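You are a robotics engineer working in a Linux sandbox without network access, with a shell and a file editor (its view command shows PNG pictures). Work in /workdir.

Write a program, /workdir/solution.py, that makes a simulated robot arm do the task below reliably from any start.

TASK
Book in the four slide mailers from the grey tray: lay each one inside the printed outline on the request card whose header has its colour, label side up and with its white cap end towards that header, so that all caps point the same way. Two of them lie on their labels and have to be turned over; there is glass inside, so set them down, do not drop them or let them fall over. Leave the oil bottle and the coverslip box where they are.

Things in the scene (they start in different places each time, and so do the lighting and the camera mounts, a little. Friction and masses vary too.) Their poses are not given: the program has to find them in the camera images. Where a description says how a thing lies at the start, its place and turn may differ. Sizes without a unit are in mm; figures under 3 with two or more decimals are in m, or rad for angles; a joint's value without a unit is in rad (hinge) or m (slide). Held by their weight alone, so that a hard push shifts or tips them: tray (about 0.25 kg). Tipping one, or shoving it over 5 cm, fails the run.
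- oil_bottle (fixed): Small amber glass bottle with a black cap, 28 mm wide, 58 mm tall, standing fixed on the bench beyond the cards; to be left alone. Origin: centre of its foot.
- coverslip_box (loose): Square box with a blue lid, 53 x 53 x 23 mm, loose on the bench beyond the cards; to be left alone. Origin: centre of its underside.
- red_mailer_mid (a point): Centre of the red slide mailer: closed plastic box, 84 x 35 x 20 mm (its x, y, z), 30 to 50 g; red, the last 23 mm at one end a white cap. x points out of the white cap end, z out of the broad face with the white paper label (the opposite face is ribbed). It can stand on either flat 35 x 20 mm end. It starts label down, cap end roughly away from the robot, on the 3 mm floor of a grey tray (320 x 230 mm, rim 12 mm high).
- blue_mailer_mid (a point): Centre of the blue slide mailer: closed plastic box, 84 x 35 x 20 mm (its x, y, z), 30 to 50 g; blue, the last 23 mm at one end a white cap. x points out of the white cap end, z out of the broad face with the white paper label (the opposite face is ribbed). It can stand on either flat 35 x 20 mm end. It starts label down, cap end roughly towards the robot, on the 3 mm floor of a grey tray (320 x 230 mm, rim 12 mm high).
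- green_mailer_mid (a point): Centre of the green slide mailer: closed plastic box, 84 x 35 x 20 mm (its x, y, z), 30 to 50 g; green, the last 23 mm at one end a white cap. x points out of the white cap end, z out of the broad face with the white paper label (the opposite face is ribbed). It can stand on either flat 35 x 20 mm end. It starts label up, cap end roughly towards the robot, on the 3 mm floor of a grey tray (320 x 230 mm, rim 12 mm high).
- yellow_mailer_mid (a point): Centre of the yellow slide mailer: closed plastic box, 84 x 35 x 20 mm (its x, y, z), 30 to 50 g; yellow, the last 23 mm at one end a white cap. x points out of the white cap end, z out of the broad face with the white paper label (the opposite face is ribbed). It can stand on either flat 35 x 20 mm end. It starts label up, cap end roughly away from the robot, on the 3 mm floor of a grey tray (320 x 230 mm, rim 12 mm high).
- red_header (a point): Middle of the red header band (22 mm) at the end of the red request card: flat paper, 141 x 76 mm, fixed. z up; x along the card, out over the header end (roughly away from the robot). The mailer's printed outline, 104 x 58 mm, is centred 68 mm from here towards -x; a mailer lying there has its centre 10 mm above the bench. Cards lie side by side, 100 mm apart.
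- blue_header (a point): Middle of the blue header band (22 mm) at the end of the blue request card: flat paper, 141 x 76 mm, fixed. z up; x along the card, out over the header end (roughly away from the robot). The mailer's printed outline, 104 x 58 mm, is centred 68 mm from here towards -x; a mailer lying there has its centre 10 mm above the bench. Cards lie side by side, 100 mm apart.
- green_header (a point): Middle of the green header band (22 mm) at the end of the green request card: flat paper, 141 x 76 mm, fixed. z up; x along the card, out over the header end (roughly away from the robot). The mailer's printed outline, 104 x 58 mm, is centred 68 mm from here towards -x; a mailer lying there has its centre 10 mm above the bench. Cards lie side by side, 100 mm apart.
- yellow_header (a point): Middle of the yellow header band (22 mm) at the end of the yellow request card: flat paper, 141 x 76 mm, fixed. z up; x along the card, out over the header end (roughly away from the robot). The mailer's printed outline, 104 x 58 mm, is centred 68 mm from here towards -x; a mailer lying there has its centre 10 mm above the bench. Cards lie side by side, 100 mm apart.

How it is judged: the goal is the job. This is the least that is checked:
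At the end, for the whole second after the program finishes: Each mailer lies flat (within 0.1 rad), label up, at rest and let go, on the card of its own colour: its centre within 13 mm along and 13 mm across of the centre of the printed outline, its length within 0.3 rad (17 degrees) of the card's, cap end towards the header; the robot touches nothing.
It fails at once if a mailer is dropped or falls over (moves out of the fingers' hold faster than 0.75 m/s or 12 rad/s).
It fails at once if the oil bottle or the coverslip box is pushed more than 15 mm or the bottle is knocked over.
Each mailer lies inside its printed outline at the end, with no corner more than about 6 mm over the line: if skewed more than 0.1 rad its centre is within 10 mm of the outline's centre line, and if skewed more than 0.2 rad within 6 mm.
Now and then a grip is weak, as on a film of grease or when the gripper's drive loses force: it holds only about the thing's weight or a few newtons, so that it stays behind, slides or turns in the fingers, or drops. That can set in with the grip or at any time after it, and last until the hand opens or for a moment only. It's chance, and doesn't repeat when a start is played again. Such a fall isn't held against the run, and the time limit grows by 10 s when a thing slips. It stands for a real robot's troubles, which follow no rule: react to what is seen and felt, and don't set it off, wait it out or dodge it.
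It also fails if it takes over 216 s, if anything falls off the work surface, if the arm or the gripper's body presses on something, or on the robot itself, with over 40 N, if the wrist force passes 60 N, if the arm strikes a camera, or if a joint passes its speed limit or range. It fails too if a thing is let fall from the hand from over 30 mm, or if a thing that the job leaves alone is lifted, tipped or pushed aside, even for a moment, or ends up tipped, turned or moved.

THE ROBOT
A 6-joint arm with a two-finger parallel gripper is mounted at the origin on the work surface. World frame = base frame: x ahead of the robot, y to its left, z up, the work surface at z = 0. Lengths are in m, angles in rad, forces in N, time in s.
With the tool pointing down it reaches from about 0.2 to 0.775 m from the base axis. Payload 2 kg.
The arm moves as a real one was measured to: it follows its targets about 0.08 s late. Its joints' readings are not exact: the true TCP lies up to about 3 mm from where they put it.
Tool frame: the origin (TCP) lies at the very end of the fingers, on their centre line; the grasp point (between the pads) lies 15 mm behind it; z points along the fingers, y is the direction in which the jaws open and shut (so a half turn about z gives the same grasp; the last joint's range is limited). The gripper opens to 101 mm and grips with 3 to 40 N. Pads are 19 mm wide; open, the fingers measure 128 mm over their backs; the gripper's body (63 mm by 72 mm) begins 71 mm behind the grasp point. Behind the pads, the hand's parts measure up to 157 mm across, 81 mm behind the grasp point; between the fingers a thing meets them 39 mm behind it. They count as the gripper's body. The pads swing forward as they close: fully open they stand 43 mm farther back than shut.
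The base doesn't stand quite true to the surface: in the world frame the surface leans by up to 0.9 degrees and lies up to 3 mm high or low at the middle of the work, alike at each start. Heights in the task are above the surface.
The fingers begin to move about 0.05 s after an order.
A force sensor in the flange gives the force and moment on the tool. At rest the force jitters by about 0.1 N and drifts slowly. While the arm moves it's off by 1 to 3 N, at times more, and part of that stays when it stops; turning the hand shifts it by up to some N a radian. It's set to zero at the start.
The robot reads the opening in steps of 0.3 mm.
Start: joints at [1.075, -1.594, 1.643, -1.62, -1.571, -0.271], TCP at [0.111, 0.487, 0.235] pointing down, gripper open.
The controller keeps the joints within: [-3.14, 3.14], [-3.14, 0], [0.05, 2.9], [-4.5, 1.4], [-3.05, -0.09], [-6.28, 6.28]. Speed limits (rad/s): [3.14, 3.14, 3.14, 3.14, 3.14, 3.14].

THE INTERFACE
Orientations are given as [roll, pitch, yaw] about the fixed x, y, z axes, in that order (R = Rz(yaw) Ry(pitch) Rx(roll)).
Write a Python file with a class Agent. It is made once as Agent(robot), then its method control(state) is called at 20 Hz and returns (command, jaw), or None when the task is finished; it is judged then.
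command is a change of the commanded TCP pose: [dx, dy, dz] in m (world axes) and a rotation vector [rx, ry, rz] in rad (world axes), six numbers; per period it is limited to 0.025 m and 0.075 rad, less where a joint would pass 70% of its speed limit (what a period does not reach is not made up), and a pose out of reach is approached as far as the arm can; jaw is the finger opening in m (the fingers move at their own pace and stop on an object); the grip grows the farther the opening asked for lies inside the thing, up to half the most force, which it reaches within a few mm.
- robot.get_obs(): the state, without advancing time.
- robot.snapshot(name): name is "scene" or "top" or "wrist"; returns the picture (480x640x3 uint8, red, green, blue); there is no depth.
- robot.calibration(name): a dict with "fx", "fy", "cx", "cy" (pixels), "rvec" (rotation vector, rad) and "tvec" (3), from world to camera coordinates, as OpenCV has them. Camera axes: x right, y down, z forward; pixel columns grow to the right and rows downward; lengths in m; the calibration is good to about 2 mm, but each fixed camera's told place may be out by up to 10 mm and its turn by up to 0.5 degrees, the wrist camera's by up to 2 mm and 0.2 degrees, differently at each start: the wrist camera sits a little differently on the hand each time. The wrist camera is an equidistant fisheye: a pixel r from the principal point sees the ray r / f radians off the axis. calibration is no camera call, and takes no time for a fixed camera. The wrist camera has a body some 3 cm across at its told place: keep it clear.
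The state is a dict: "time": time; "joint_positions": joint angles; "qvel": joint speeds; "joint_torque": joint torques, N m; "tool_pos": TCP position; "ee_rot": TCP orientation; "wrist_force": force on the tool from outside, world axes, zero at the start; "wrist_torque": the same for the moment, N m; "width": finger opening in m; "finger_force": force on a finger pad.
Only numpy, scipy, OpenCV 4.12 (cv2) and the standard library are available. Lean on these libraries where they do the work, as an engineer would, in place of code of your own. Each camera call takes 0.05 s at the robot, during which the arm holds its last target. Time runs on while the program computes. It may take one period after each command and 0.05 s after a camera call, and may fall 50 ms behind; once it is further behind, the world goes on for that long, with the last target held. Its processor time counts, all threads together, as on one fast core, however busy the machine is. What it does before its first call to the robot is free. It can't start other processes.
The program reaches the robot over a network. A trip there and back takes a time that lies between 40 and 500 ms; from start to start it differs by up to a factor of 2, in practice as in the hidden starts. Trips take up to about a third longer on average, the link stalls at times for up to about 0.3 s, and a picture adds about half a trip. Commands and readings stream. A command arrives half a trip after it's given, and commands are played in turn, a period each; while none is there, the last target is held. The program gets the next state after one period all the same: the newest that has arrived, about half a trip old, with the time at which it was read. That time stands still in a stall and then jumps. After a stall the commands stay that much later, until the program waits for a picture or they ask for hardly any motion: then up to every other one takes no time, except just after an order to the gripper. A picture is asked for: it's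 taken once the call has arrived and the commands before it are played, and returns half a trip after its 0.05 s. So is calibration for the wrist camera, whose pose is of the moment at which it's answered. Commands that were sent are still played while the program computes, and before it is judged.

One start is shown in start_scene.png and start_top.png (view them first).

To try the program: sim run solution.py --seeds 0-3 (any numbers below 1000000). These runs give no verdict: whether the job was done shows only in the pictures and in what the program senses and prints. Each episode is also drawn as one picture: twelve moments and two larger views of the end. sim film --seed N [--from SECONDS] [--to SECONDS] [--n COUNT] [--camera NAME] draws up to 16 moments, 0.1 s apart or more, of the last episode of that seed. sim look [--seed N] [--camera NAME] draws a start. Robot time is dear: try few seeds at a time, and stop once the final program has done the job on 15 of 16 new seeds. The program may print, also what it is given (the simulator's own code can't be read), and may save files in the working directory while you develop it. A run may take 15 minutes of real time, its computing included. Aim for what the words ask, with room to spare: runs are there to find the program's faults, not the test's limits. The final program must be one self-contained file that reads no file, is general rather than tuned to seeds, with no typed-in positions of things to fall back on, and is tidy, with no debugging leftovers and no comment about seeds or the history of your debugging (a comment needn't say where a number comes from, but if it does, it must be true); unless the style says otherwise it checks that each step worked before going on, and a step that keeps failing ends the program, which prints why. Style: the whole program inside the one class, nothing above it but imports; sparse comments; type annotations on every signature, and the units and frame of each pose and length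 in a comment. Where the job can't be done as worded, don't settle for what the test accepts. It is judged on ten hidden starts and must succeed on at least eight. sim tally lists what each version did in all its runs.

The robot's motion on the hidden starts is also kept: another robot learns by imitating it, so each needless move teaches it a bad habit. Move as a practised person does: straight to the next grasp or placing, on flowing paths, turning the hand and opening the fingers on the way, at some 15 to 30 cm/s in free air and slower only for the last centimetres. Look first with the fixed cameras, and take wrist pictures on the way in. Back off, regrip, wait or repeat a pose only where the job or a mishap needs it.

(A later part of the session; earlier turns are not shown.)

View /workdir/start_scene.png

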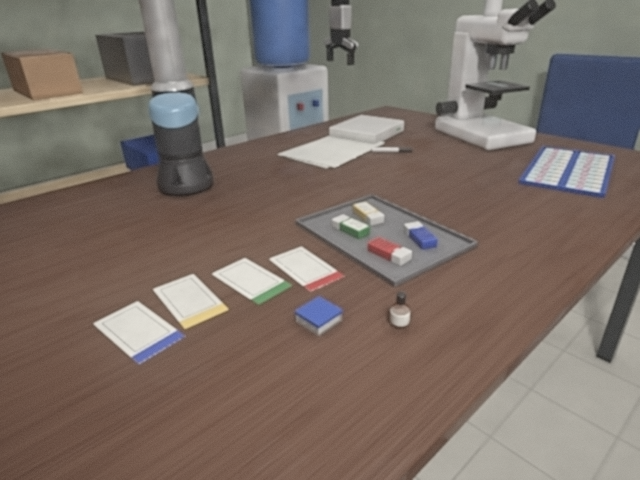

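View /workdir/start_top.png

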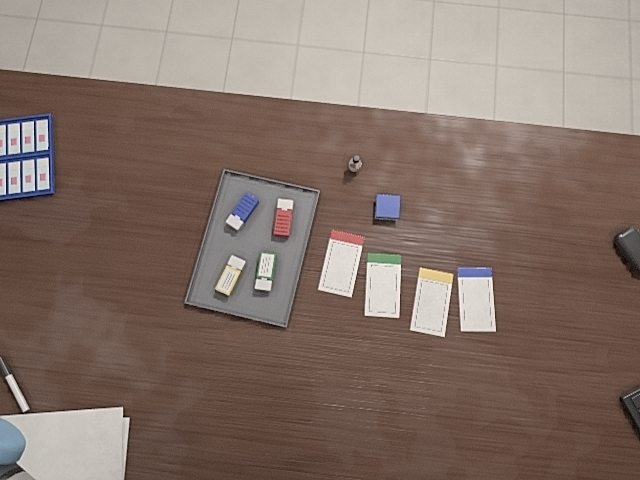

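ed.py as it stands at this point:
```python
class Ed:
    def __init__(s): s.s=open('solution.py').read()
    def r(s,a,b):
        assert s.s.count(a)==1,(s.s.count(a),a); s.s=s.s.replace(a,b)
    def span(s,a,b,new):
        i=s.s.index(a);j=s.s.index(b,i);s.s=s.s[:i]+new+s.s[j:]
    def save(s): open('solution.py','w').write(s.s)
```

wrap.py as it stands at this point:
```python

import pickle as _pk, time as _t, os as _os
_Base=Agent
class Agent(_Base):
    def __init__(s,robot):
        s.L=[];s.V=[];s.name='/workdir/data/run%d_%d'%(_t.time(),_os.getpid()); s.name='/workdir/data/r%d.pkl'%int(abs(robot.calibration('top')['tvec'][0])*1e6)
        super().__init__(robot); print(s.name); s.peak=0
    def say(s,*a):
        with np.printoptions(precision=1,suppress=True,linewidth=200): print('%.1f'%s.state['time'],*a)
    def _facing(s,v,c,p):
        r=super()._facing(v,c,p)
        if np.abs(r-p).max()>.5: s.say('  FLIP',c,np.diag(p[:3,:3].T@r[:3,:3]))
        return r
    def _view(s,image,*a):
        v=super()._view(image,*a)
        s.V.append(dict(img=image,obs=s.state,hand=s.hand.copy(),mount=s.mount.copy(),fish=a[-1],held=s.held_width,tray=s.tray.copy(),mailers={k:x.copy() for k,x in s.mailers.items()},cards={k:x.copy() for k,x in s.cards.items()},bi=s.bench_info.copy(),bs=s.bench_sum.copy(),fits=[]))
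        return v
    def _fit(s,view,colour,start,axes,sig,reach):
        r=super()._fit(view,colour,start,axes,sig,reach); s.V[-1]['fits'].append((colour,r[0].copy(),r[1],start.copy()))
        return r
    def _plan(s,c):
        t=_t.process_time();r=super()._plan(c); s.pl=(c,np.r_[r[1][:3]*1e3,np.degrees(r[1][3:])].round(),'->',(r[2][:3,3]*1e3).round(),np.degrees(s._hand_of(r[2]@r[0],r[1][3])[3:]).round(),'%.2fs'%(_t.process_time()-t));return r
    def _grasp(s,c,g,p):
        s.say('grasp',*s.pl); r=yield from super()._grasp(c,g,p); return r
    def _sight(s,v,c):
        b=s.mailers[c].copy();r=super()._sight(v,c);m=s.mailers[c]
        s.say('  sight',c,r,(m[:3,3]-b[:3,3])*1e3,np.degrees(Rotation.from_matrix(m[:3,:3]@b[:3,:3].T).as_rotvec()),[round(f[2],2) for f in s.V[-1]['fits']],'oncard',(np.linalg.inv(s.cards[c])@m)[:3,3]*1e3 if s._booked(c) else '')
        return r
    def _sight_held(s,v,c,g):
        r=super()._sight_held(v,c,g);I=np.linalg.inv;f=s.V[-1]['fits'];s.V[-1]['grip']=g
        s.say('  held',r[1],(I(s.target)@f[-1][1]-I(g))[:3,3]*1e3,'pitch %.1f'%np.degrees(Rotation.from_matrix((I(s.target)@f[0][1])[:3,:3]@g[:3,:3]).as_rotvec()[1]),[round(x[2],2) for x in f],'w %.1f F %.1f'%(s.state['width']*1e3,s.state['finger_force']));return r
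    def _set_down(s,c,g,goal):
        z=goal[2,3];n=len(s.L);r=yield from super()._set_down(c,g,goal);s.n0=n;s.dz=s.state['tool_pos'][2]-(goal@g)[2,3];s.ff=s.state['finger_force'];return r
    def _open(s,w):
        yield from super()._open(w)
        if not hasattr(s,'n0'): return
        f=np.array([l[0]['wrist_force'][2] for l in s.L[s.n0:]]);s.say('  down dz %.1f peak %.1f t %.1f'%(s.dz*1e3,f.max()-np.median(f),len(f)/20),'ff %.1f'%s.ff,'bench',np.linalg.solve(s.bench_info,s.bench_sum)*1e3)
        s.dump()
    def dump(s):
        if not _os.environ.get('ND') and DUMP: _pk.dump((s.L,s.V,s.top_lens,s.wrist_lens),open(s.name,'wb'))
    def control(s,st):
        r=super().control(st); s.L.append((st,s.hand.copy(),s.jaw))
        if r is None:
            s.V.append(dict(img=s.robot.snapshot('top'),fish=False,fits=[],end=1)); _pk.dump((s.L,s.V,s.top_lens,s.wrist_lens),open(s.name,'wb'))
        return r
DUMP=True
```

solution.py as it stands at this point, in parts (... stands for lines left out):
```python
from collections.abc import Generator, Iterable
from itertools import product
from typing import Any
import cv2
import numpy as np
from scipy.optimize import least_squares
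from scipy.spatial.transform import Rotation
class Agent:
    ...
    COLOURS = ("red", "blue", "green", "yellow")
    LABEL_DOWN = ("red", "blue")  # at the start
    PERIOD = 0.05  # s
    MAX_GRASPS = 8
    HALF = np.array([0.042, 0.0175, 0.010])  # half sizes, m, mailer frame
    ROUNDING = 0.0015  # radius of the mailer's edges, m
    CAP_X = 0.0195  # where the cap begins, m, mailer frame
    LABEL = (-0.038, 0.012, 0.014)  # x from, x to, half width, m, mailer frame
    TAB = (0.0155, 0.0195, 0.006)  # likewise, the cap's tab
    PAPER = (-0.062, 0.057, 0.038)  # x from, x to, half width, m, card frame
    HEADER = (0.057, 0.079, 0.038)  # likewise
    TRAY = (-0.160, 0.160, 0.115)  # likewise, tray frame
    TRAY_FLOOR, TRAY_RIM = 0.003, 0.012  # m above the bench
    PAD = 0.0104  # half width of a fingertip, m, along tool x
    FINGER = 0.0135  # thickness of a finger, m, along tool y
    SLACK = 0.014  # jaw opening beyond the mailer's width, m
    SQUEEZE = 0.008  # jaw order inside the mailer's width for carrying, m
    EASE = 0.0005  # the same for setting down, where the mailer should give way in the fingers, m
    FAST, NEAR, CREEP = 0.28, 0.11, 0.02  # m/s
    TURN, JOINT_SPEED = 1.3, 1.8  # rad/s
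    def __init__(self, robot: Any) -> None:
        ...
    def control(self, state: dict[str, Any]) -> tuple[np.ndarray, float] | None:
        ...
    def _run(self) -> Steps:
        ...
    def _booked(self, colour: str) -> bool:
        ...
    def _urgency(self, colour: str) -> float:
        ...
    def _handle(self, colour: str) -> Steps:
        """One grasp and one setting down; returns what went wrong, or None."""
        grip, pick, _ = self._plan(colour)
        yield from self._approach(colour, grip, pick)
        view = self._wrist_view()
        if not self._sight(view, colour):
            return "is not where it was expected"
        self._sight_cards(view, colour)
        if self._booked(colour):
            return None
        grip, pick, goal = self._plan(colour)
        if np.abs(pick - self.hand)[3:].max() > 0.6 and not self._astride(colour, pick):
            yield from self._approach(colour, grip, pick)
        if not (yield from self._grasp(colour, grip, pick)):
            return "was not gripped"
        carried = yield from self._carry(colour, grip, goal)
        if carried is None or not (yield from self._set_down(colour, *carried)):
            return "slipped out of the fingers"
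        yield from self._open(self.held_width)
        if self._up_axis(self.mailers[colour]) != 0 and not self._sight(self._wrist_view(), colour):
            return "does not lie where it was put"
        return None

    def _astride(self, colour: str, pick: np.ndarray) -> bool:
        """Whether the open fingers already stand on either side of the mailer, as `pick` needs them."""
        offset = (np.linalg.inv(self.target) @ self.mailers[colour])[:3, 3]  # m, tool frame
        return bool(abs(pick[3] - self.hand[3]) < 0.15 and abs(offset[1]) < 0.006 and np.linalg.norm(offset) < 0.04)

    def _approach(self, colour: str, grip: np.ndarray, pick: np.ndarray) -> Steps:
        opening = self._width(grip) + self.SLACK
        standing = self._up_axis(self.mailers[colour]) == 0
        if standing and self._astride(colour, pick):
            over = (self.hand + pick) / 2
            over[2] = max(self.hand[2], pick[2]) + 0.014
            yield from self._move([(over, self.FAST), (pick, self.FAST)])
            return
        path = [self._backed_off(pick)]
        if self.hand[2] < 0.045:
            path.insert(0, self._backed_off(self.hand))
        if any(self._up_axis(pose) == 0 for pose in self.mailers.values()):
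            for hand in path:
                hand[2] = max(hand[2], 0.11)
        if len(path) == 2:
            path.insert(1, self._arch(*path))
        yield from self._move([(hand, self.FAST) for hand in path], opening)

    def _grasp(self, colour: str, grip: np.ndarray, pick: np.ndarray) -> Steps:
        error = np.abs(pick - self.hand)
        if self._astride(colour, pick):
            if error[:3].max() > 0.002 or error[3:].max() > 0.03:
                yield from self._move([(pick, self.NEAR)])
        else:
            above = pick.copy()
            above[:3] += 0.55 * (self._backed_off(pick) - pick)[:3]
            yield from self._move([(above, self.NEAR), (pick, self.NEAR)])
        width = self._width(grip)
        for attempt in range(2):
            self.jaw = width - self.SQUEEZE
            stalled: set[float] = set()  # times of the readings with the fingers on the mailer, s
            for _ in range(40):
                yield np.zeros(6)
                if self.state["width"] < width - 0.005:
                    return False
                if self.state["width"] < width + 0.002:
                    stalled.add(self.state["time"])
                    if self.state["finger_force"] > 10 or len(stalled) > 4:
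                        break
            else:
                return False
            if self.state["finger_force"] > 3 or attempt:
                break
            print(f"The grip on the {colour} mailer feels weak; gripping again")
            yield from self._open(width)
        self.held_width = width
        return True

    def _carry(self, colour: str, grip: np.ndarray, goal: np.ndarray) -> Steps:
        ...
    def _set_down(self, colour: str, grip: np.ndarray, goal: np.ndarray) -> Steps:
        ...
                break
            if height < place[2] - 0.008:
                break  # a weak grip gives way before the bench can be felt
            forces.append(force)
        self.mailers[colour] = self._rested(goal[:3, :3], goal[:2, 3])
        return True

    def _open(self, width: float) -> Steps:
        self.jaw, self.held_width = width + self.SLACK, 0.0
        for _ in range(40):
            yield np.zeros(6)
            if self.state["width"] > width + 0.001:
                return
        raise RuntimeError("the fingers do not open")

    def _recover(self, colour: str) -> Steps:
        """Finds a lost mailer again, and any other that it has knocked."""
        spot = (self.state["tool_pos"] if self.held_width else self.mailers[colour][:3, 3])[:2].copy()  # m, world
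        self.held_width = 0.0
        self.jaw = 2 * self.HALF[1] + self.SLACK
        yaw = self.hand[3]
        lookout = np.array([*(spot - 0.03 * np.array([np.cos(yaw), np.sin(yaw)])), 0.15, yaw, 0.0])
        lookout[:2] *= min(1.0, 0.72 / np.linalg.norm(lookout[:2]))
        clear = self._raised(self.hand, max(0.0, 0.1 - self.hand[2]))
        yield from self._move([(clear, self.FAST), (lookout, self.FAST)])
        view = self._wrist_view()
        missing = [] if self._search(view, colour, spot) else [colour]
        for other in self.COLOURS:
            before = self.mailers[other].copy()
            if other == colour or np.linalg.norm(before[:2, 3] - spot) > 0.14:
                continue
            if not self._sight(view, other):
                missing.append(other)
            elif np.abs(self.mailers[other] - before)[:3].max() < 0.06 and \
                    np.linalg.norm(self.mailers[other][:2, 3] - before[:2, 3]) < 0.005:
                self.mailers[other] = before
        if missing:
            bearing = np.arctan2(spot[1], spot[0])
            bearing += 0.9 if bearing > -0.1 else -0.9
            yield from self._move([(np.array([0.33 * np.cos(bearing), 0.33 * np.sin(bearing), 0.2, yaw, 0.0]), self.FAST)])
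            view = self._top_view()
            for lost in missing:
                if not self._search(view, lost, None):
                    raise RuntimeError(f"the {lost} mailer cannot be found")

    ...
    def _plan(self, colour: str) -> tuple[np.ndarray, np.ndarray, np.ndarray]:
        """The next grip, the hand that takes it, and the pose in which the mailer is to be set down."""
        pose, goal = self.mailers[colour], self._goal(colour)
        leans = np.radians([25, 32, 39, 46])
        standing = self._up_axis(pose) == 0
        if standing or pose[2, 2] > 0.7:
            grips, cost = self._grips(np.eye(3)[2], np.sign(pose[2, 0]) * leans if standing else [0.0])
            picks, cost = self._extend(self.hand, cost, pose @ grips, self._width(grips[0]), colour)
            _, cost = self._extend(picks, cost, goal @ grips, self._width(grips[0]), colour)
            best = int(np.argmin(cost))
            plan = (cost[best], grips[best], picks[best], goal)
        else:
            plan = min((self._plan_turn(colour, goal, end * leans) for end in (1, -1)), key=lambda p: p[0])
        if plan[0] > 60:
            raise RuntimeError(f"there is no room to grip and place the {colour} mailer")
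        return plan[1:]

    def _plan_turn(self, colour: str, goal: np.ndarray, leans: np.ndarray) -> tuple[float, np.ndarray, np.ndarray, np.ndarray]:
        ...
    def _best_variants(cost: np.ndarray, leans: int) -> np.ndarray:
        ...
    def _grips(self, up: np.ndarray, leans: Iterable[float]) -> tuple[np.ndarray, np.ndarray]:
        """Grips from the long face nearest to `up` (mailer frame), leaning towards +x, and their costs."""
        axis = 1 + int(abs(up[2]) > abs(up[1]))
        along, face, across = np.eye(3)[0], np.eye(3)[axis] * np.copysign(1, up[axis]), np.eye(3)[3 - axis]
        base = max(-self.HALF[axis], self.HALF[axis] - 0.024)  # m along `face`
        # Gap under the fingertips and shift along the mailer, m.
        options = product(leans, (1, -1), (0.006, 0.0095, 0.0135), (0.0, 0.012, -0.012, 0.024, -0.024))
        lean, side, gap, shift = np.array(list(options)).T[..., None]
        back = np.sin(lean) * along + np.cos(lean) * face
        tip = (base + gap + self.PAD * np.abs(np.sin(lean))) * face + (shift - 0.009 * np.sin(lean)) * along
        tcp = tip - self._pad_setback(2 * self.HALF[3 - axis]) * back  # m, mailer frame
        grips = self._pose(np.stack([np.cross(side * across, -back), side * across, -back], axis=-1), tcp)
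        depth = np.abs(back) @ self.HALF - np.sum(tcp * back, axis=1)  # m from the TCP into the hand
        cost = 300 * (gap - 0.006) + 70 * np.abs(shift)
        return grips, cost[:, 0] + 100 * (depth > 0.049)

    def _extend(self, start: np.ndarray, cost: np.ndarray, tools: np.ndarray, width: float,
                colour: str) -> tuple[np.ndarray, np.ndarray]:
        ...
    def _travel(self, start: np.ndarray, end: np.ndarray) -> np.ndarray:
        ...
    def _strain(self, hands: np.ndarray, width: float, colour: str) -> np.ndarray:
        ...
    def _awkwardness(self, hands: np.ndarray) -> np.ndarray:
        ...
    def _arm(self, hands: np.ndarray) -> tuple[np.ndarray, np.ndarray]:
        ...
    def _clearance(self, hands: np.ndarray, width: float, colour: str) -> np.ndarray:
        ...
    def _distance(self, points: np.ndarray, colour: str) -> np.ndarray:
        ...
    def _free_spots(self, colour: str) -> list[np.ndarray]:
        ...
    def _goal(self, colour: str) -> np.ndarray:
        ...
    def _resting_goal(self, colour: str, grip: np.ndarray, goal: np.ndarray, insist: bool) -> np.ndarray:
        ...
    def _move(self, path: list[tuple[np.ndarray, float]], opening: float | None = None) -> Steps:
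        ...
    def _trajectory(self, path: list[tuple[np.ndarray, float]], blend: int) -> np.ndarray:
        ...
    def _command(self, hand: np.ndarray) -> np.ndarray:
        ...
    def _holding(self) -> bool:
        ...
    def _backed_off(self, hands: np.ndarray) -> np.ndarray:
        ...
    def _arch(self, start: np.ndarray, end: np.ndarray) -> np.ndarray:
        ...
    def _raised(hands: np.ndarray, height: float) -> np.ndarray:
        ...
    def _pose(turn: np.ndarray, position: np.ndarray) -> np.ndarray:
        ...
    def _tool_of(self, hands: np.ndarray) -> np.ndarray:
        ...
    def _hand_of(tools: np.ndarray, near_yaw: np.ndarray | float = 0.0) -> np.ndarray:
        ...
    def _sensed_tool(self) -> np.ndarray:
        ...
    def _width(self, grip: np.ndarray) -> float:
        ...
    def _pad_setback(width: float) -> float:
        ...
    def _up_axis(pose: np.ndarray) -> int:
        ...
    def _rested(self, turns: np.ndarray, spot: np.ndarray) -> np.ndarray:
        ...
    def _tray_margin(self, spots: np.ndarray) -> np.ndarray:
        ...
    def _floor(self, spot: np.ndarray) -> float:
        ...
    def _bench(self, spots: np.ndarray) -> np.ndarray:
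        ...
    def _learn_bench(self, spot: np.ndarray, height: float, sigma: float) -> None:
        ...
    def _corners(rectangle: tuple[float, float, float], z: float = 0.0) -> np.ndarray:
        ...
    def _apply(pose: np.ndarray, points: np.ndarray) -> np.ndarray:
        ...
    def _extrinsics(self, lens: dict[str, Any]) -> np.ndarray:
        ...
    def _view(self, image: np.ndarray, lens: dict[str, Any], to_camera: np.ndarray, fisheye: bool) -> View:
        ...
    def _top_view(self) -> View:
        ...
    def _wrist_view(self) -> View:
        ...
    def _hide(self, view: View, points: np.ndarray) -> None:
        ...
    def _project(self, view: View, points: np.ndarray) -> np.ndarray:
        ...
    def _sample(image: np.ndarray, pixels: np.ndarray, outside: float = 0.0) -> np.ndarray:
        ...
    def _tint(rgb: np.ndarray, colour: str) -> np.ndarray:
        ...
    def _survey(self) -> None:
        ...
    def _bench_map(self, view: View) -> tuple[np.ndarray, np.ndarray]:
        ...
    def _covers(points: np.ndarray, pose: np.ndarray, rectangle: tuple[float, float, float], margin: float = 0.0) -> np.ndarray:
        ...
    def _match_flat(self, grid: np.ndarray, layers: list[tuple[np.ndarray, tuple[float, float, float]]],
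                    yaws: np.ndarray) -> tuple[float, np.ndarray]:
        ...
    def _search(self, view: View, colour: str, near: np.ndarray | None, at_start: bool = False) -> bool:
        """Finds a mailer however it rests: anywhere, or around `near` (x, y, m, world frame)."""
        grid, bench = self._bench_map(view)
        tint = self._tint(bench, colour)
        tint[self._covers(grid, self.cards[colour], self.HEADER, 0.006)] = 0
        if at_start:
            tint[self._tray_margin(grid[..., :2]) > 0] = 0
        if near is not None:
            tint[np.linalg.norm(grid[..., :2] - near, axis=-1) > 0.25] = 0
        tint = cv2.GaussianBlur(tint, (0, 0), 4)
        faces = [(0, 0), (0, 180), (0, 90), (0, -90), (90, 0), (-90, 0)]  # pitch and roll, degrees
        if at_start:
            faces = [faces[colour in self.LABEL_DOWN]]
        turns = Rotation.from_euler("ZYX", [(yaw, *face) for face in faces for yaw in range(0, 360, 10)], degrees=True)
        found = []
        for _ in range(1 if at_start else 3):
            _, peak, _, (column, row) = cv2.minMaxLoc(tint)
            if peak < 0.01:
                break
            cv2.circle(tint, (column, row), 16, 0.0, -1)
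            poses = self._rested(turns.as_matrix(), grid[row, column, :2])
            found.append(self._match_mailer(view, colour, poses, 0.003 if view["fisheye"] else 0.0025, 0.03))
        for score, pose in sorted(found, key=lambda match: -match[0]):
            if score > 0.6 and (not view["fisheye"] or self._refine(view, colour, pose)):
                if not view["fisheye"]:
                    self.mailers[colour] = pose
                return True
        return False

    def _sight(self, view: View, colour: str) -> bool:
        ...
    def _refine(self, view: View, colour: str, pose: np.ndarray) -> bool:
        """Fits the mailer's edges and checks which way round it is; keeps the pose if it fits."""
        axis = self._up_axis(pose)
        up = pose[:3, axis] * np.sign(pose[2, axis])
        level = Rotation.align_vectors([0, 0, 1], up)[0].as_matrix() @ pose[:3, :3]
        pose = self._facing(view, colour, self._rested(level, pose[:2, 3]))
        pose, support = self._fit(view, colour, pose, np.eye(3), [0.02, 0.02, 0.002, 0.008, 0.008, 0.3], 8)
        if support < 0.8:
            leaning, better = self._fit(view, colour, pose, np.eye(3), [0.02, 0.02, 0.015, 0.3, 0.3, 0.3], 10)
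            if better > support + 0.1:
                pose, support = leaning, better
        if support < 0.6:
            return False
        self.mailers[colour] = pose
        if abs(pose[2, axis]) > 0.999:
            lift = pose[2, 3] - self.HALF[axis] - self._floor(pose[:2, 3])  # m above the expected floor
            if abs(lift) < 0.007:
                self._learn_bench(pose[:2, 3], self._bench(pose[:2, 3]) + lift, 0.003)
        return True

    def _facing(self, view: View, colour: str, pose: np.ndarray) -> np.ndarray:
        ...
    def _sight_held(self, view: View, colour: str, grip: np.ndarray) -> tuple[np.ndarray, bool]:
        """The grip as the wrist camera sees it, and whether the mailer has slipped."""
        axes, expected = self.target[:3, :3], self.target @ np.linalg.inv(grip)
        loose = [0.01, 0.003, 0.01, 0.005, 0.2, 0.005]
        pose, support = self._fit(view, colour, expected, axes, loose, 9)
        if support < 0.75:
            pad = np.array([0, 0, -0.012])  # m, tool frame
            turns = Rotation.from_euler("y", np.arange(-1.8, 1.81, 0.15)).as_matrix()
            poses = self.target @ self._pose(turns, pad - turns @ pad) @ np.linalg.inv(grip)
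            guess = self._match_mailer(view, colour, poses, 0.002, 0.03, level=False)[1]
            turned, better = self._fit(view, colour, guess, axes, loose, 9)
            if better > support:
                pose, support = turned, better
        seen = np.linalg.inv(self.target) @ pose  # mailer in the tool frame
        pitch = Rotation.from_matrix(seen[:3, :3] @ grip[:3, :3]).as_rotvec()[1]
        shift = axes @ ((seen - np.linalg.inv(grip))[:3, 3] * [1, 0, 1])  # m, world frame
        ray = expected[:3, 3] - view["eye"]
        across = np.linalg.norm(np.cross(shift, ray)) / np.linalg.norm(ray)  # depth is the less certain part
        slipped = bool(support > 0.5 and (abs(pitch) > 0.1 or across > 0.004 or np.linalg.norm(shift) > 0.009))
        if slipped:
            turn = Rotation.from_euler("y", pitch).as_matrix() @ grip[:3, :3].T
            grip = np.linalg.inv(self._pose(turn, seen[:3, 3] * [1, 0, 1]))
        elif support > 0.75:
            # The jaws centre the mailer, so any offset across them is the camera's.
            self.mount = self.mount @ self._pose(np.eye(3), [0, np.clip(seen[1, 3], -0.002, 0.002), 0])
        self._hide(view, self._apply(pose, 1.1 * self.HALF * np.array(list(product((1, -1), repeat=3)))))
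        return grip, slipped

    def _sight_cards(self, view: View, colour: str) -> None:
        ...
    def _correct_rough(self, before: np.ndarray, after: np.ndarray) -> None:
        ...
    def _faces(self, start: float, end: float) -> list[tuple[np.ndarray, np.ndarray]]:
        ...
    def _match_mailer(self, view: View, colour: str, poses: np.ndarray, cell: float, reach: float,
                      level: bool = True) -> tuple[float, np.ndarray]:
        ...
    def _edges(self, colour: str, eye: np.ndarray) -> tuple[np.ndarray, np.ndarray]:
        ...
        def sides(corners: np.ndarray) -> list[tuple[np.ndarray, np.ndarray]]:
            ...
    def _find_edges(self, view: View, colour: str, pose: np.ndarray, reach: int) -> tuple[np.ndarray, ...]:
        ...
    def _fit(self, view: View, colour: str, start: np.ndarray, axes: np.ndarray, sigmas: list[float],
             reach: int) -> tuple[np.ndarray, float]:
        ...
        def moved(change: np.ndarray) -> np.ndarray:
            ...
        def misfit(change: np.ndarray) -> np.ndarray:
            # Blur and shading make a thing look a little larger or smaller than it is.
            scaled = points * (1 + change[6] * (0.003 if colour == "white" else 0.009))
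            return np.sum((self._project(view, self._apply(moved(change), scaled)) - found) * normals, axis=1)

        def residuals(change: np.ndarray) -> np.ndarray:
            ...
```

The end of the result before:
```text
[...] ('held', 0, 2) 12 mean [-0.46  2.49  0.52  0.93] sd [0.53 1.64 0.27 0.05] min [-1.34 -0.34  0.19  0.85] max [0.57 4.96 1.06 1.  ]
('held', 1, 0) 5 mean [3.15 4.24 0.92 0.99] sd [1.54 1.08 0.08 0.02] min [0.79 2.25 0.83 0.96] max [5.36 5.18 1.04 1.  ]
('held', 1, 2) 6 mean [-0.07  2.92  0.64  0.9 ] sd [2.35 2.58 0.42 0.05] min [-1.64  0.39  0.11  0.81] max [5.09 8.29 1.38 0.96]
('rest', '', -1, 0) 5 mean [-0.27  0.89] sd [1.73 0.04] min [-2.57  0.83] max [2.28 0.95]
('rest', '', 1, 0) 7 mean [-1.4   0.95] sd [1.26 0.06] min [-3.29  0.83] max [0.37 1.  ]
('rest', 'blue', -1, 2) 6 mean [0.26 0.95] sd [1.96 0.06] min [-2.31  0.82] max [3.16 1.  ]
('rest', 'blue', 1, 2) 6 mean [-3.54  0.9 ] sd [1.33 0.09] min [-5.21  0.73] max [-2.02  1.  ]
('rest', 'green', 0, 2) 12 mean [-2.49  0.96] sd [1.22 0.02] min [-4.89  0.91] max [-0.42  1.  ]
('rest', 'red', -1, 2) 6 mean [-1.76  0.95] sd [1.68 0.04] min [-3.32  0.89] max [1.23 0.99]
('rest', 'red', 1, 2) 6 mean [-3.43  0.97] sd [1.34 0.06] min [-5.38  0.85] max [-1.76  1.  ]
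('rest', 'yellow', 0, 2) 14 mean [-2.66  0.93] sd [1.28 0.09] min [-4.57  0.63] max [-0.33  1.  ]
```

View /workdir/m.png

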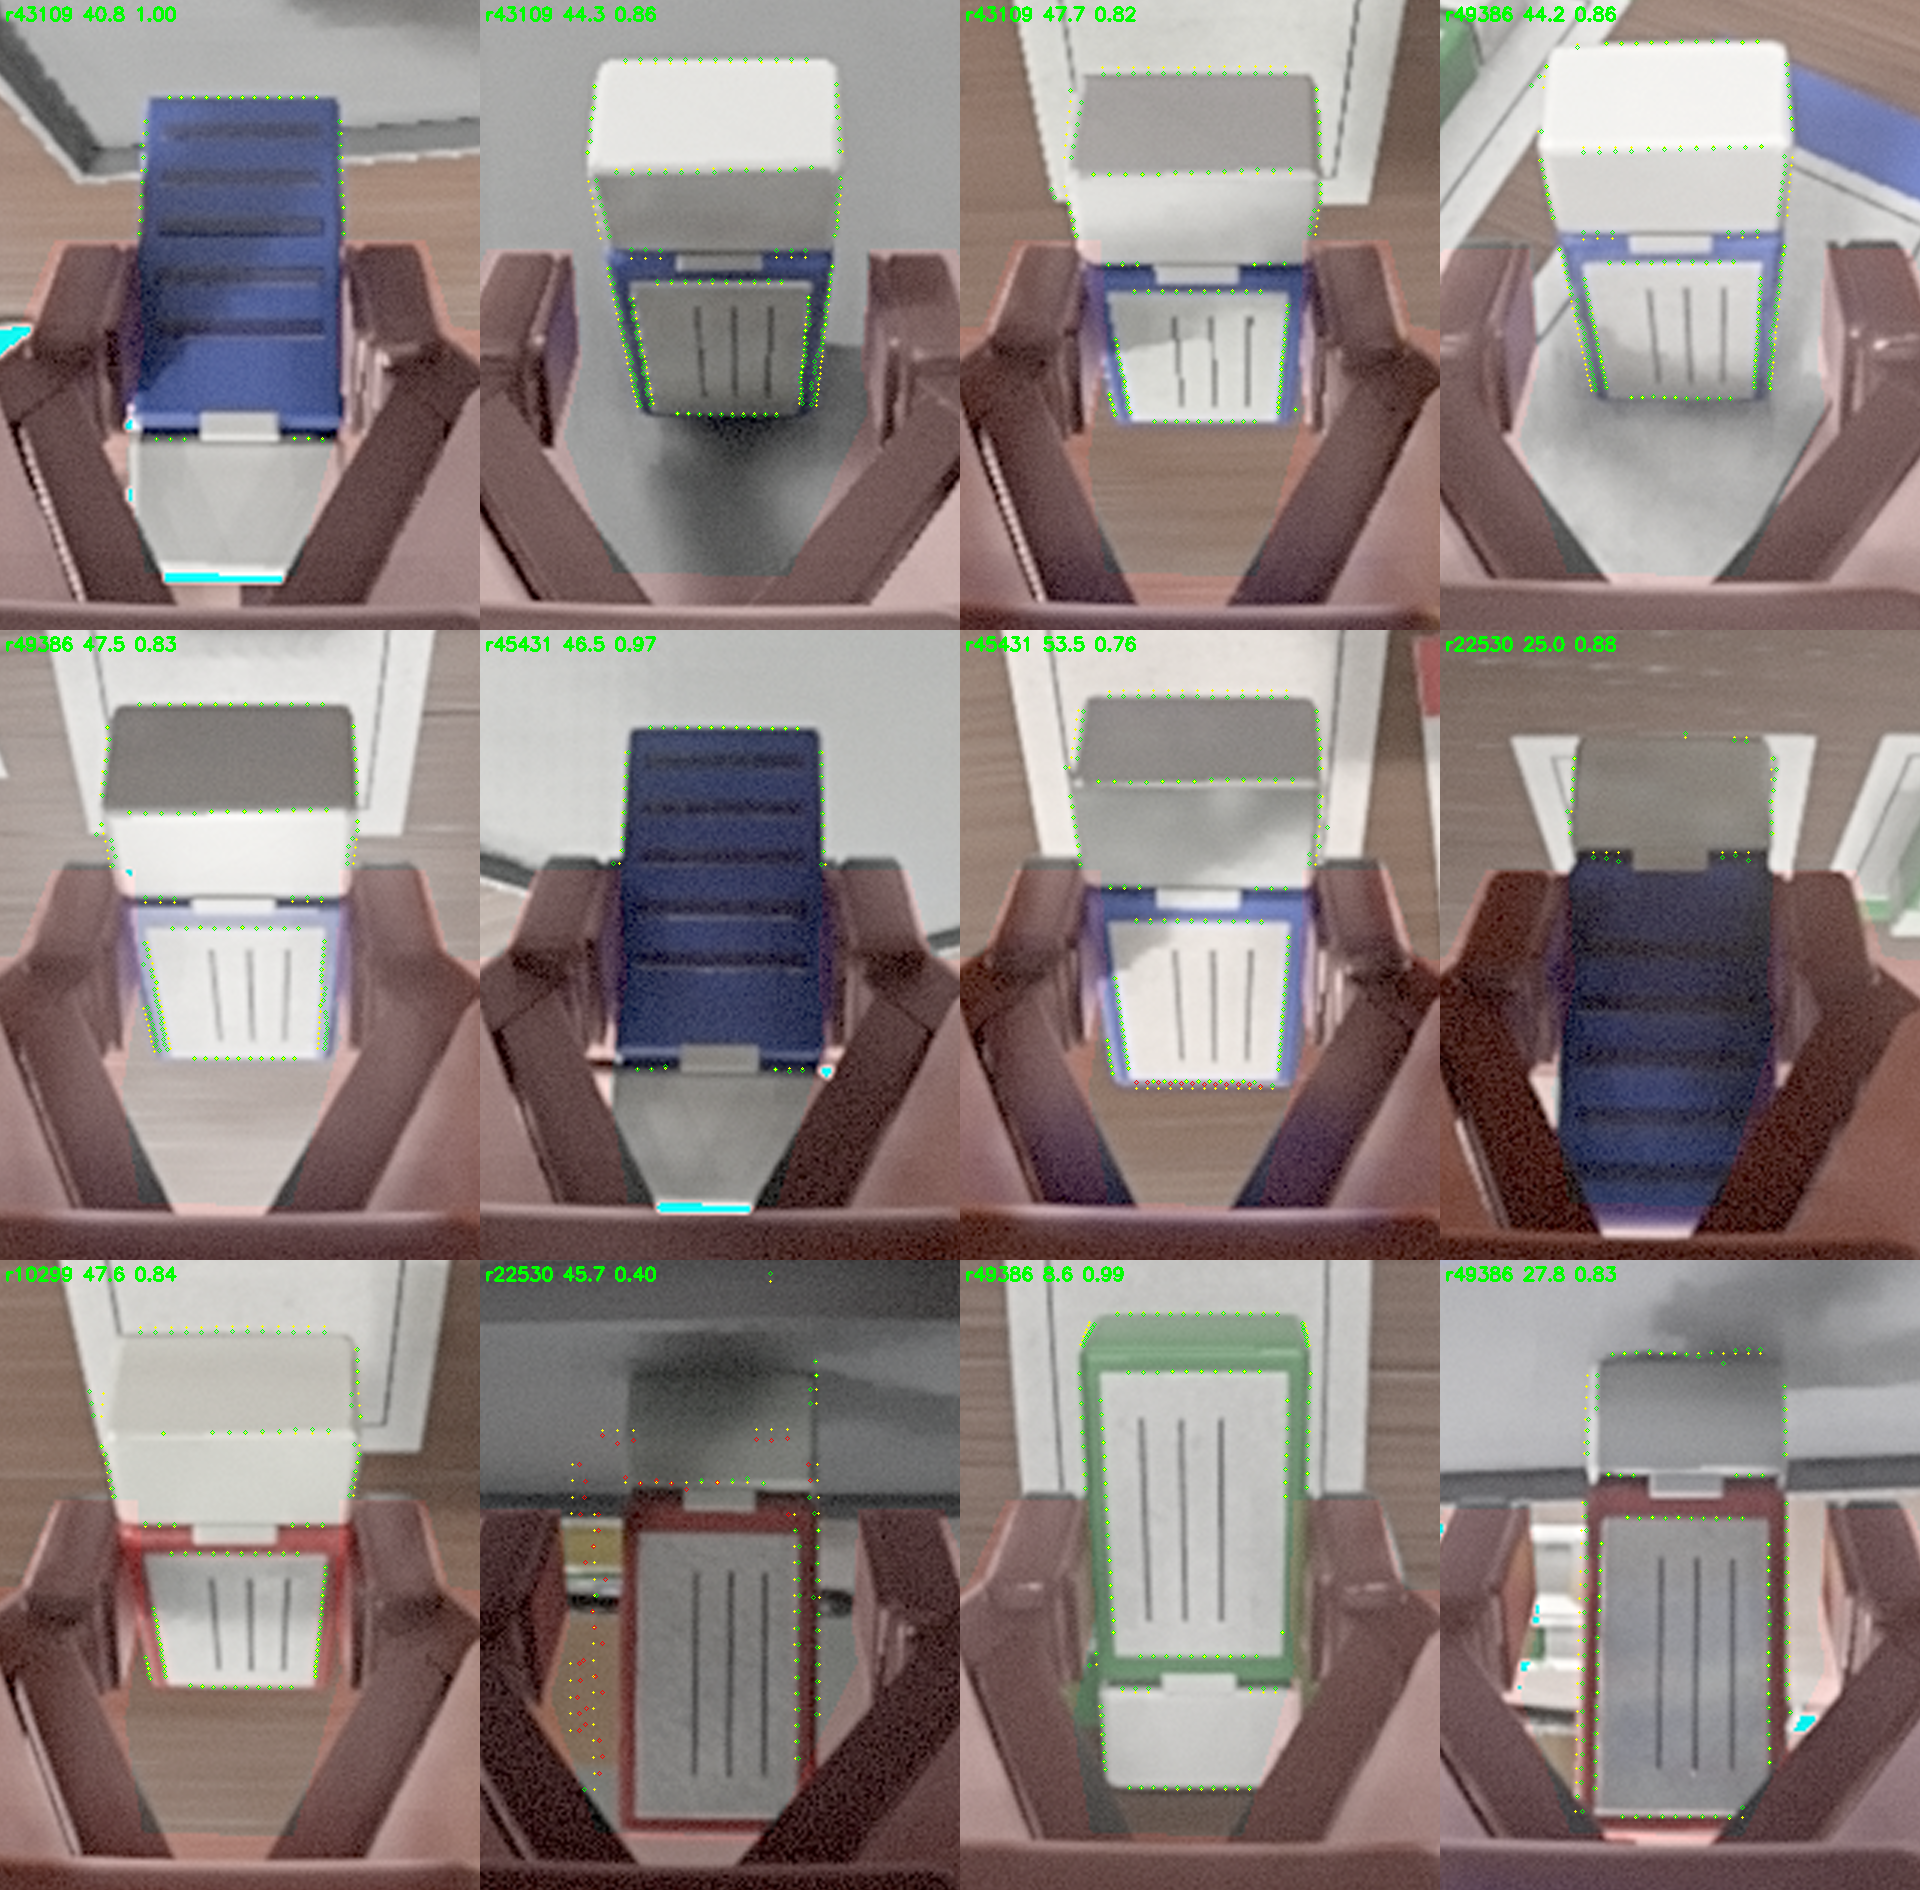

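```bash
cd /workdir; python3 - <<'E'
from ed import Ed
e=Ed()
e.r('''            # Blur and shading make a thing look a little larger or smaller than it is.
            scaled = points * (1 + change[6] * (0.003 if colour == "white" else 0.009))
''','''            # With blur and shading a thing's apparent size is a little off, a mailer's on the small side.
            scaled = points * (1 + 0.003 * change[6] if colour == "white" else 0.989 + 0.007 * change[6])
''')
e.r("self._bench(pose[:2, 3]) + lift, 0.003)","self._bench(pose[:2, 3]) + lift, 0.002)")
e.r("[0.02, 0.02, 0.002, 0.008, 0.008, 0.3], 8)","[0.02, 0.02, 0.003, 0.008, 0.008, 0.3], 8)")
e.r("abs(pitch) > 0.1 or across > 0.004 or np.linalg.norm(shift) > 0.009","abs(pitch) > 0.13 or across > 0.003 or np.linalg.norm(shift) > 0.009")
e.r("support > 0.5 and (abs","support > 0.6 and (abs")
e.r("spot - 0.03 * np","spot - 0.05 * np")
e.span("        yield from self._open(self.held_width)","    def _astride",'''        width, self.held_width = self.held_width, 0.0
        self.jaw = width + self.SLACK
        for _ in range(3):
            yield np.zeros(6)
        # A standing mailer is looked at anyway, just before it is gripped again.
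        in_place = self._up_axis(self.mailers[colour]) == 0 or self._sight(self._wrist_view(), colour)
        yield from self._open(width)
        return None if in_place else "does not lie where it was put"

''')
e.span("    def _open","    def _recover",'''    def _open(self, width: float) -> Steps:
        """Waits until the fingers are clear of a mailer `width` m across."""
        self.jaw = width + self.SLACK
        for _ in range(40):
            if self.state["width"] > width + 0.001:
                return
            yield np.zeros(6)
        raise RuntimeError("the fingers do not open")

''')
e.span("        path = [self._backed_off(pick)]","        if len(path) == 2",'''        any_standing = any(self._up_axis(pose) == 0 for pose in self.mailers.values())
        path = [self._backed_off(pick)]
        if self.hand[2] < (0.1 if any_standing else 0.045):
            path.insert(0, self._backed_off(self.hand))
        if any_standing:
            for hand in path:
                hand[2] = max(hand[2], 0.115)
''')
e.r('''            yield from self._move([(above, self.NEAR), (pick''','''            if self._up_axis(self.mailers[colour]) == 0:
                above[2] = 0.1
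            yield from self._move([(above, self.NEAR), (pick''')
e.r("if score > 0.6 and (not","if score > 0.75 and (not")
e.save()
s=open('wrap.py').read()
s=s.replace("    def _view(","""    def _search(s,v,c,near,at_start=False):
        s.sc=[];r=super()._search(v,c,near,at_start)
        if not at_start: s.say('  search',c,r,v['fisheye'],s.sc[:3],s.mailers[c][:3,3]*1e3,'up',s.mailers[c][2,:3].round(2).tolist(),[round(f[2],2) for f in s.V[-1]['fits']])
        return r
    def _match_mailer(s,*a,**k):
        r=super()._match_mailer(*a,**k)
        if hasattr(s,'sc'): s.sc.append(round(r[0],2))
        return r
    def _view(""",1)
open('wrap.py','w').write(s)
E
python3 ev.py
cat > t2.py <<'E'
_B2=Agent
class Agent(_B2):
    forced=None
    def _plan(s,c):
        if s.forced:
            s.pl=('forced',);return s.forced(c)
        return super()._plan(c)
    def _goal(s,c):
        return s.fg if s.forced else super()._goal(c)
    def put(s,c,turn,xy,up=(0,0,1),leans=(0.,),dz=0):
        s.fg=s._rested(Rotation.from_euler('ZYX',turn,degrees=True).as_matrix(),np.array(xy))
        def f(c):
            g,cost=s._grips(np.array(up,float),leans);w=s._width(g[0])
            p,cost=s._extend(s.hand,cost,s.mailers[c]@g,w,c);_,cost=s._extend(p,cost,s.fg@g,w,c);b=np.argmin(cost);return g[b],p[b],s.fg
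        s.forced=f;s.dzz=dz
        r=yield from s._handle(c);s.forced=None;s.say('staged',c,r)
    def _set_down(s,c,g,goal):
        if s.forced and s.dzz:
            yield from s._move([(s._raised(s._hand_of(goal@g,s.hand[3]),s.dzz),.08)]);s.mailers[c]=goal;return True
        return (yield from super()._set_down(c,g,goal))
    def lose(s,c):
        s.mailers[c]=s._rested(np.eye(3),s.mailers[c][:2,3]+[.03,-.03]);yield from s._recover(c)
    def _survey(s):
        if not s.cards: super()._survey()
    def _run(s):
        s._survey()
        yield from s.stage()
        yield from super()._run()
    def stage(s):
        # green onto its side
        yield from s.put('green',(90,90,0),(.42,-.1),leans=[-.78])
        yield from s.put('green',(20,0,90),(.42,-.2),up=(0,1,0),leans=[-.78])
        yield from s.lose('green')
        # yellow across the rim
        yaw=np.degrees(np.arctan2(s.tray[1,0],s.tray[0,0]));p=s.tray@[0,-.135,0,1];q=s.tray@[0,.135,0,1];p=p if p[1]<q[1] else q
        yield from s.put('yellow',(yaw+70,0,0),p[:2],dz=.0135)
        yield from s.lose('yellow')
E
sh dev.sh 0 t2.py
```

```text
('card', -1) 2 mean [0.25 0.24] sd [2.28 0.24] min [-2.03  0.  ] max [2.53 0.48]
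('card', 0) 24 mean [-0.14  0.94] sd [1.16 0.08] min [-3.47  0.79] max [1.83 1.  ]
('card', 1) 2 mean [-0.27  0.92] sd [0.7  0.08] min [-0.97  0.85] max [0.42 1.  ]
('held', -1, 0) 7 mean [-0.2  -1.36  0.59  0.98] sd [0.47 1.83 0.49 0.04] min [-1.02 -4.11  0.02  0.88] max [0.71 0.7  1.67 1.  ]
('held', -1, 2) 7 mean [-1.4  -1.64  0.36  0.94] sd [0.71 2.09 0.15 0.04] min [-2.32 -4.58  0.11  0.88] max [-0.38  0.81  0.57  1.  ]
('held', 0, 2) 12 mean [-0.45  0.44  0.51  0.93] sd [0.52 1.65 0.27 0.05] min [-1.4  -2.34  0.19  0.84] max [0.55 2.99 1.04 1.  ]
('held', 1, 0) 5 mean [3.12 2.3  0.89 0.99] sd [1.37 1.22 0.07 0.02] min [0.7  0.28 0.84 0.96] max [4.76 3.6  1.02 1.  ]
('held', 1, 2) 6 mean [-0.02  0.73  0.64  0.89] sd [2.33 2.56 0.41 0.06] min [-1.68 -1.52  0.15  0.81] max [5.1  6.24 1.35 0.97]
('rest', '', -1, 0) 5 mean [1.58 0.89] sd [1.7  0.04] min [-0.71  0.84] max [3.95 0.95]
('rest', '', 1, 0) 7 mean [-1.16  0.96] sd [1.16 0.05] min [-2.73  0.85] max [0.67 1.  ]
('rest', 'blue', -1, 2) 6 mean [2.82 0.95] sd [1.9  0.06] min [0.51 0.82] max [5.91 1.  ]
('rest', 'blue', 1, 2) 6 mean [-2.43  0.89] sd [1.26 0.11] min [-4.01  0.66] max [-0.96  1.  ]
('rest', 'green', 0, 2) 12 mean [-0.21  0.97] sd [1.23 0.02] min [-2.43  0.91] max [2.07 1.  ]
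('rest', 'red', -1, 2) 6 mean [0.52 0.94] sd [1.94 0.04] min [-1.22  0.86] max [4.24 0.98]
('rest', 'red', 1, 2) 6 mean [-2.17  0.97] sd [1.28 0.05] min [-4.09  0.86] max [-0.5  1. ]
('rest', 'yellow', 0, 2) 14 mean [-0.18  0.93] sd [1.44 0.09] min [-2.52  0.63] max [3.12 1.  ]
seed 0: stopped at 22.97 s: the arm or the gripper's body pressed on something with over 40 N (22.97 s, 0.78 s of it while the program computed)
  peaks (forces smoothed over 0.04 s; joint_speed as a share of its limit): {'wrist_N': 13.03, 'joint_speed': 0.68}
  printed:
    /workdir/data/r4254.pkl
    4.3   sight green True [-8.9 -4.9 -1.7] [-0.  -0.2  1.1] [0.99] oncard 
    7.5 grasp forced
    11.7   held False [ 3.2  1.9 -1.6] pitch -1.5 [0.99] w 34.4 F 14.2
    13.3   down dz -0.8 peak 13.8 t 1.6 ff 7.1 bench [-1.2  0.  -0.6]
    13.3 staged green None
    18.6   sight green True [ 2.8  2.2 -3.7] [-0.1  0.   0.8] [1.0] oncard 
    21.9 grasp forced
seed 0 drawn, picture: /workdir/pics/film_19_0.png
1 run
```

```bash
cd /workdir; sim film --seed 0 --from 17 --to 23 --n 12 --camera scene
```

View /workdir/pics/film_19_0.png

```text
picture: /workdir/pics/part_1_0.png
```

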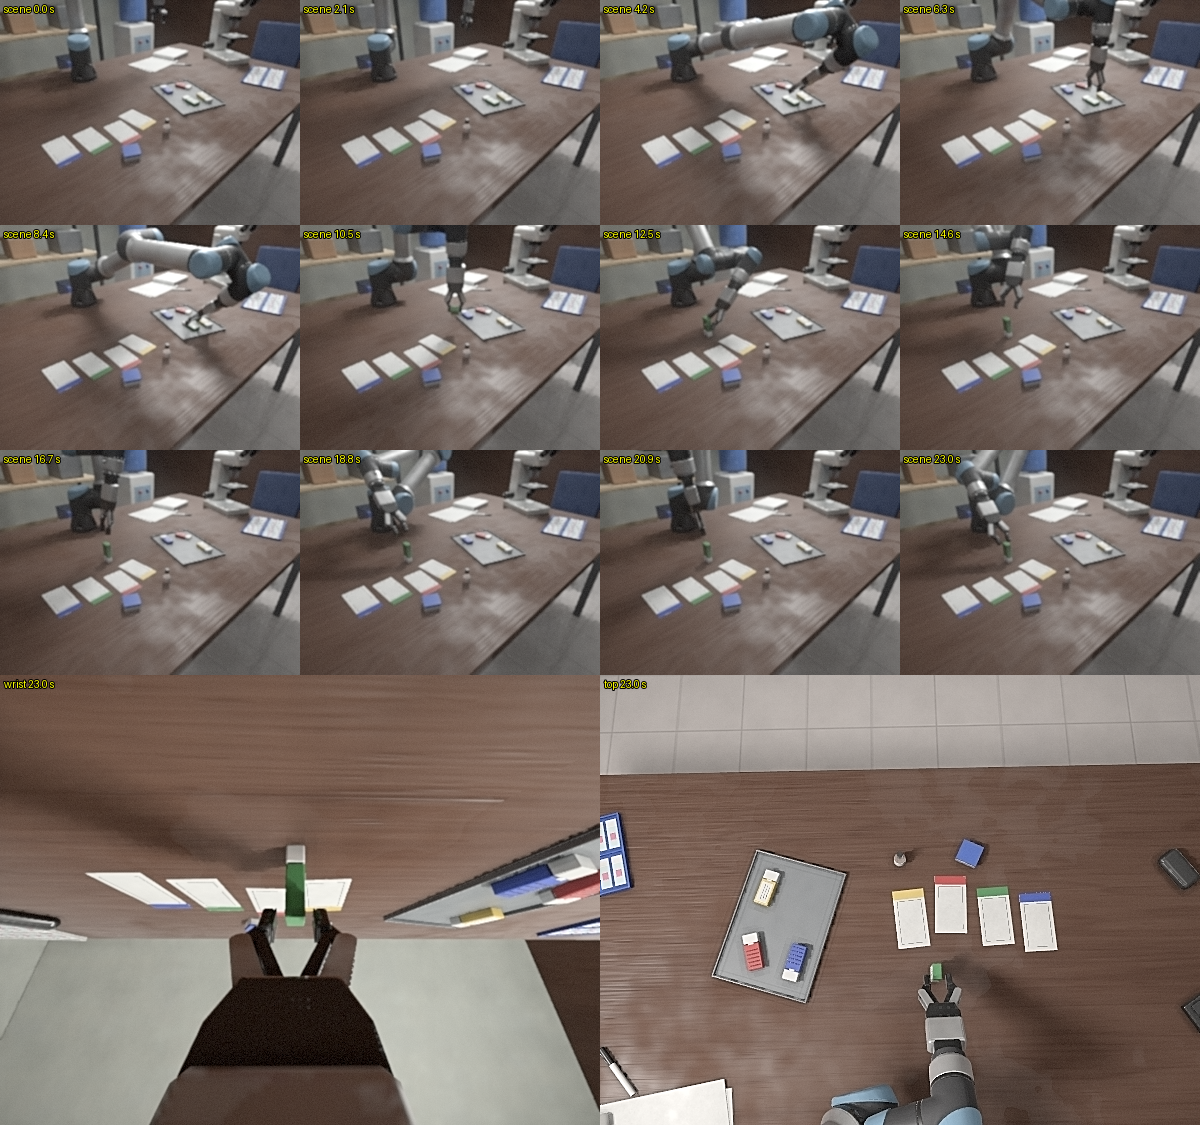

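```bash
cd /workdir; python3 - <<'E'
from ed import Ed
e=Ed()
e.r("np.radians([25, 32, 39, 46])","np.radians([25, 32, 39, 46, 58])")
e.r("+ 70 * np.abs(shift)","+ 70 * np.abs(shift) + 4 * (np.abs(lean) > 0.9)")
e.save()
s=open('t2.py').read()
s=s.replace("b=np.argmin(cost);","b=np.argmin(cost);assert cost[b]<60,cost[b];")
s=s.replace("(90,90,0),(.42,-.1),leans=[-.78]","(135,90,0),(.54,-.05),leans=[-.45,-.6,-.78]").replace("(20,0,90),(.42,-.2),up=(0,1,0),leans=[-.78]","(80,0,90),(.42,-.2),up=(0,1,0),leans=[-.6,-.78]")
open('t2.py','w').write(s)
E
sh dev.sh 0 t2.py
```

```text
seed 0: ran (90.81 s, 1.91 s of it while the program computed)
  peaks (forces smoothed over 0.04 s; joint_speed as a share of its limit): {'wrist_N': 13.26, 'joint_speed': 0.59}
  printed:
    /workdir/data/r4254.pkl
    4.0   sight green True [-8.  -4.7 -0.9] [-0.  -0.1  1.2] [0.99] oncard 
    4.0 grasp forced
    8.0   held False [0.2 1.8 1.1] pitch 0.3 [1.0] w 34.1 F 19.0
    9.4   down dz -0.1 peak 12.3 t 1.4 ff 6.9 bench [ 0.4 -0.3 -4. ]
    9.4 staged green None
    12.5   sight green True [ 0.2  0.1 -3.7] [-0.6 -0.5  1.2] [0.94] oncard 
    12.5 grasp forced
    17.5   held False [ 0.2 -0.2  2. ] pitch 0.0 [1.0] w 19.0 F 19.9
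    19.6   sight green True [0.4 0.1 0.5] [-0.1  0.   0.6] [1.0] oncard 
    19.6   down dz -1.4 peak 12.9 t 1.8 ff 7.0 bench [-0.9  1.9 -2.7]
    19.6 staged green None
    21.2   search green True True [1.39, 0.76, 0.7] [ 419.9 -201.5   16.6] up [-0.0, 1.0, -0.0] [0.97]
    24.7   sight yellow True [-1.1  2.8 -0.7] [-0.  -0.1  1.1] [1.0] oncard 
    24.7 grasp forced
    28.4   held False [-0.1  0.4  0.5] pitch -0.3 [0.97] w 34.4 F 20.1
    29.8   sight yellow True [ 0.2 -1.1  3.9] [ 0.1 -0.1 -1.3] [0.84] oncard 
    29.8   down dz -1.4 peak 17.0 t 9.8 ff 7.0 bench [-0.8  2.4 -1.9]
    29.8 staged yellow None
    31.4   search yellow True True [1.16, 1.04, 1.22] [506.6 132.4  13.3] up [0.0, 0.01, 1.0] [0.88]
    32.9   sight yellow True [-0.   0.3  0.6] [-0.1 -0.3 -1.1] [0.86] oncard 
    32.9 grasp yellow [ 499.  123.    6. -128.    0.] -> [545. -50.  10.] [-175.    0.] 0.00s
    35.9   held True [-0.7 -0.3 -0.5] pitch -12.5 [0.99] w 34.6 F 18.6
    The yellow mailer has shifted in the fingers
    36.9   held False [ 1.  -0.2 -0.9] pitch 1.9 [1.0] w 34.6 F 18.6
    39.0   sight yellow True [-0.6  0.3 -0.6] [-0.1 -0.1  0.3] [0.96] oncard [-0.6  0.3  9.2]
    39.0   down dz -2.6 peak 6.0 t 1.7 ff 8.4 bench [ 0.  -3.2  2.7]
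    41.3   sight green True [-1.  -1.6 -0.6] [ 0.1 -0.   0.9] [0.91] oncard 
    41.3 grasp green [ 420. -199.   19.  -99.   25.] -> [ 427. -258.   41.] [-87. -65.] 0.02s
    45.0   held False [0.5 0.1 0. ] pitch 1.1 [1.0] w 19.3 F 17.5
    46.4   down dz 1.1 peak 12.3 t 1.4 ff 6.5 bench [ 0.  -0.4 -0.4]
    49.1   sight green True [ 0.6 -1.   2.1] [-0.2 -0.3 -1. ] [0.96] oncard 
    49.1 grasp green [ 425. -259.   39. -178.  -65.] -> [ 547. -253.   10.] [-177.   25.] 0.00s
    52.9   held False [-1.5  0.1  2.1] pitch -0.5 [1.0] w 34.1 F 21.4
    54.8   sight green True [ 1.4 -0.4 -1.2] [-0.  -0.2  0.1] [0.99] oncard [ 1.4 -0.5  9.6]
    54.8   down dz -1.2 peak 11.2 t 1.6 ff 7.1 bench [ 0.1 -2.5 -0. ]
    57.7   sight blue True [-6.1 -1.  -3.6] [-0.2 -0.6  3.1] [0.9] oncard 
    57.7 grasp blue [ 460.  223.   10. -197.   47.] -> [451. 226.  44.] [-208.  -44.] 0.02s
    61.5   held False [-2.2 -0.2  4.3] pitch 0.0 [0.99] w 34.1 F 21.2
    62.7   down dz 0.8 peak 11.0 t 1.2 ff 7.1 bench [-0.2 -0.  -1.6]
    64.8   sight blue True [-0.4  0.2 -2.6] [-0.   0.1 -0.3] [0.92] oncard 
    64.8 grasp blue [ 451.  226.   34. -209.   51.] -> [ 531. -353.   10.] [-178.  -39.] 0.00s
    69.0   held False [ 1.1  0.2 -0.3] pitch -0.5 [0.99] w 34.1 F 20.9
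    70.5   sight blue True [-0.7 -0.1  0.4] [-0.   0.   0.1] [0.98] oncard [-0.7 -0.1  7.3]
    70.5   down dz 0.8 peak 9.3 t 1.2 ff 6.7 bench [-0.2  0.2 -1.9]
    74.1   sight red True [ 2.8  1.1 -3.6] [ 0.1 -0.3  2.3] [0.99] oncard 
    74.1 grasp red [ 490.  325.   10. -168.   46.] -> [ 447. -100.   42.] [-92. -44.] 0.02s
    78.4   held False [ 0.9 -0.  -1.1] pitch 0.3 [0.9] w 34.1 F 21.5
    80.3   down dz -1.2 peak 13.0 t 1.9 ff 7.2 bench [-0.4  1.7 -2.9]
    82.4   sight red True [ 0.7  0.4 -2.6] [ 0.1 -0.3 -0. ] [0.99] oncard 
    82.4 grasp red [ 448. -100.   30.  -92.   44.] -> [ 577. -145.   10.] [ -2. -46.] 0.01s
    85.9   held False [ 1.1 -0.2 -0.6] pitch -0.6 [0.95] w 34.1 F 19.1
    88.3   sight red True [ 1.  -0.3  0.5] [-0.  -0.2  0.5] [0.97] oncard [ 1.1 -0.3 11.1]
    88.3   down dz -0.9 peak 9.9 t 1.9 ff 6.8 bench [-0.5  1.3 -2.8]
    All four mailers are booked in
seed 0 drawn, picture: /workdir/pics/film_20_0.png
1 run
```

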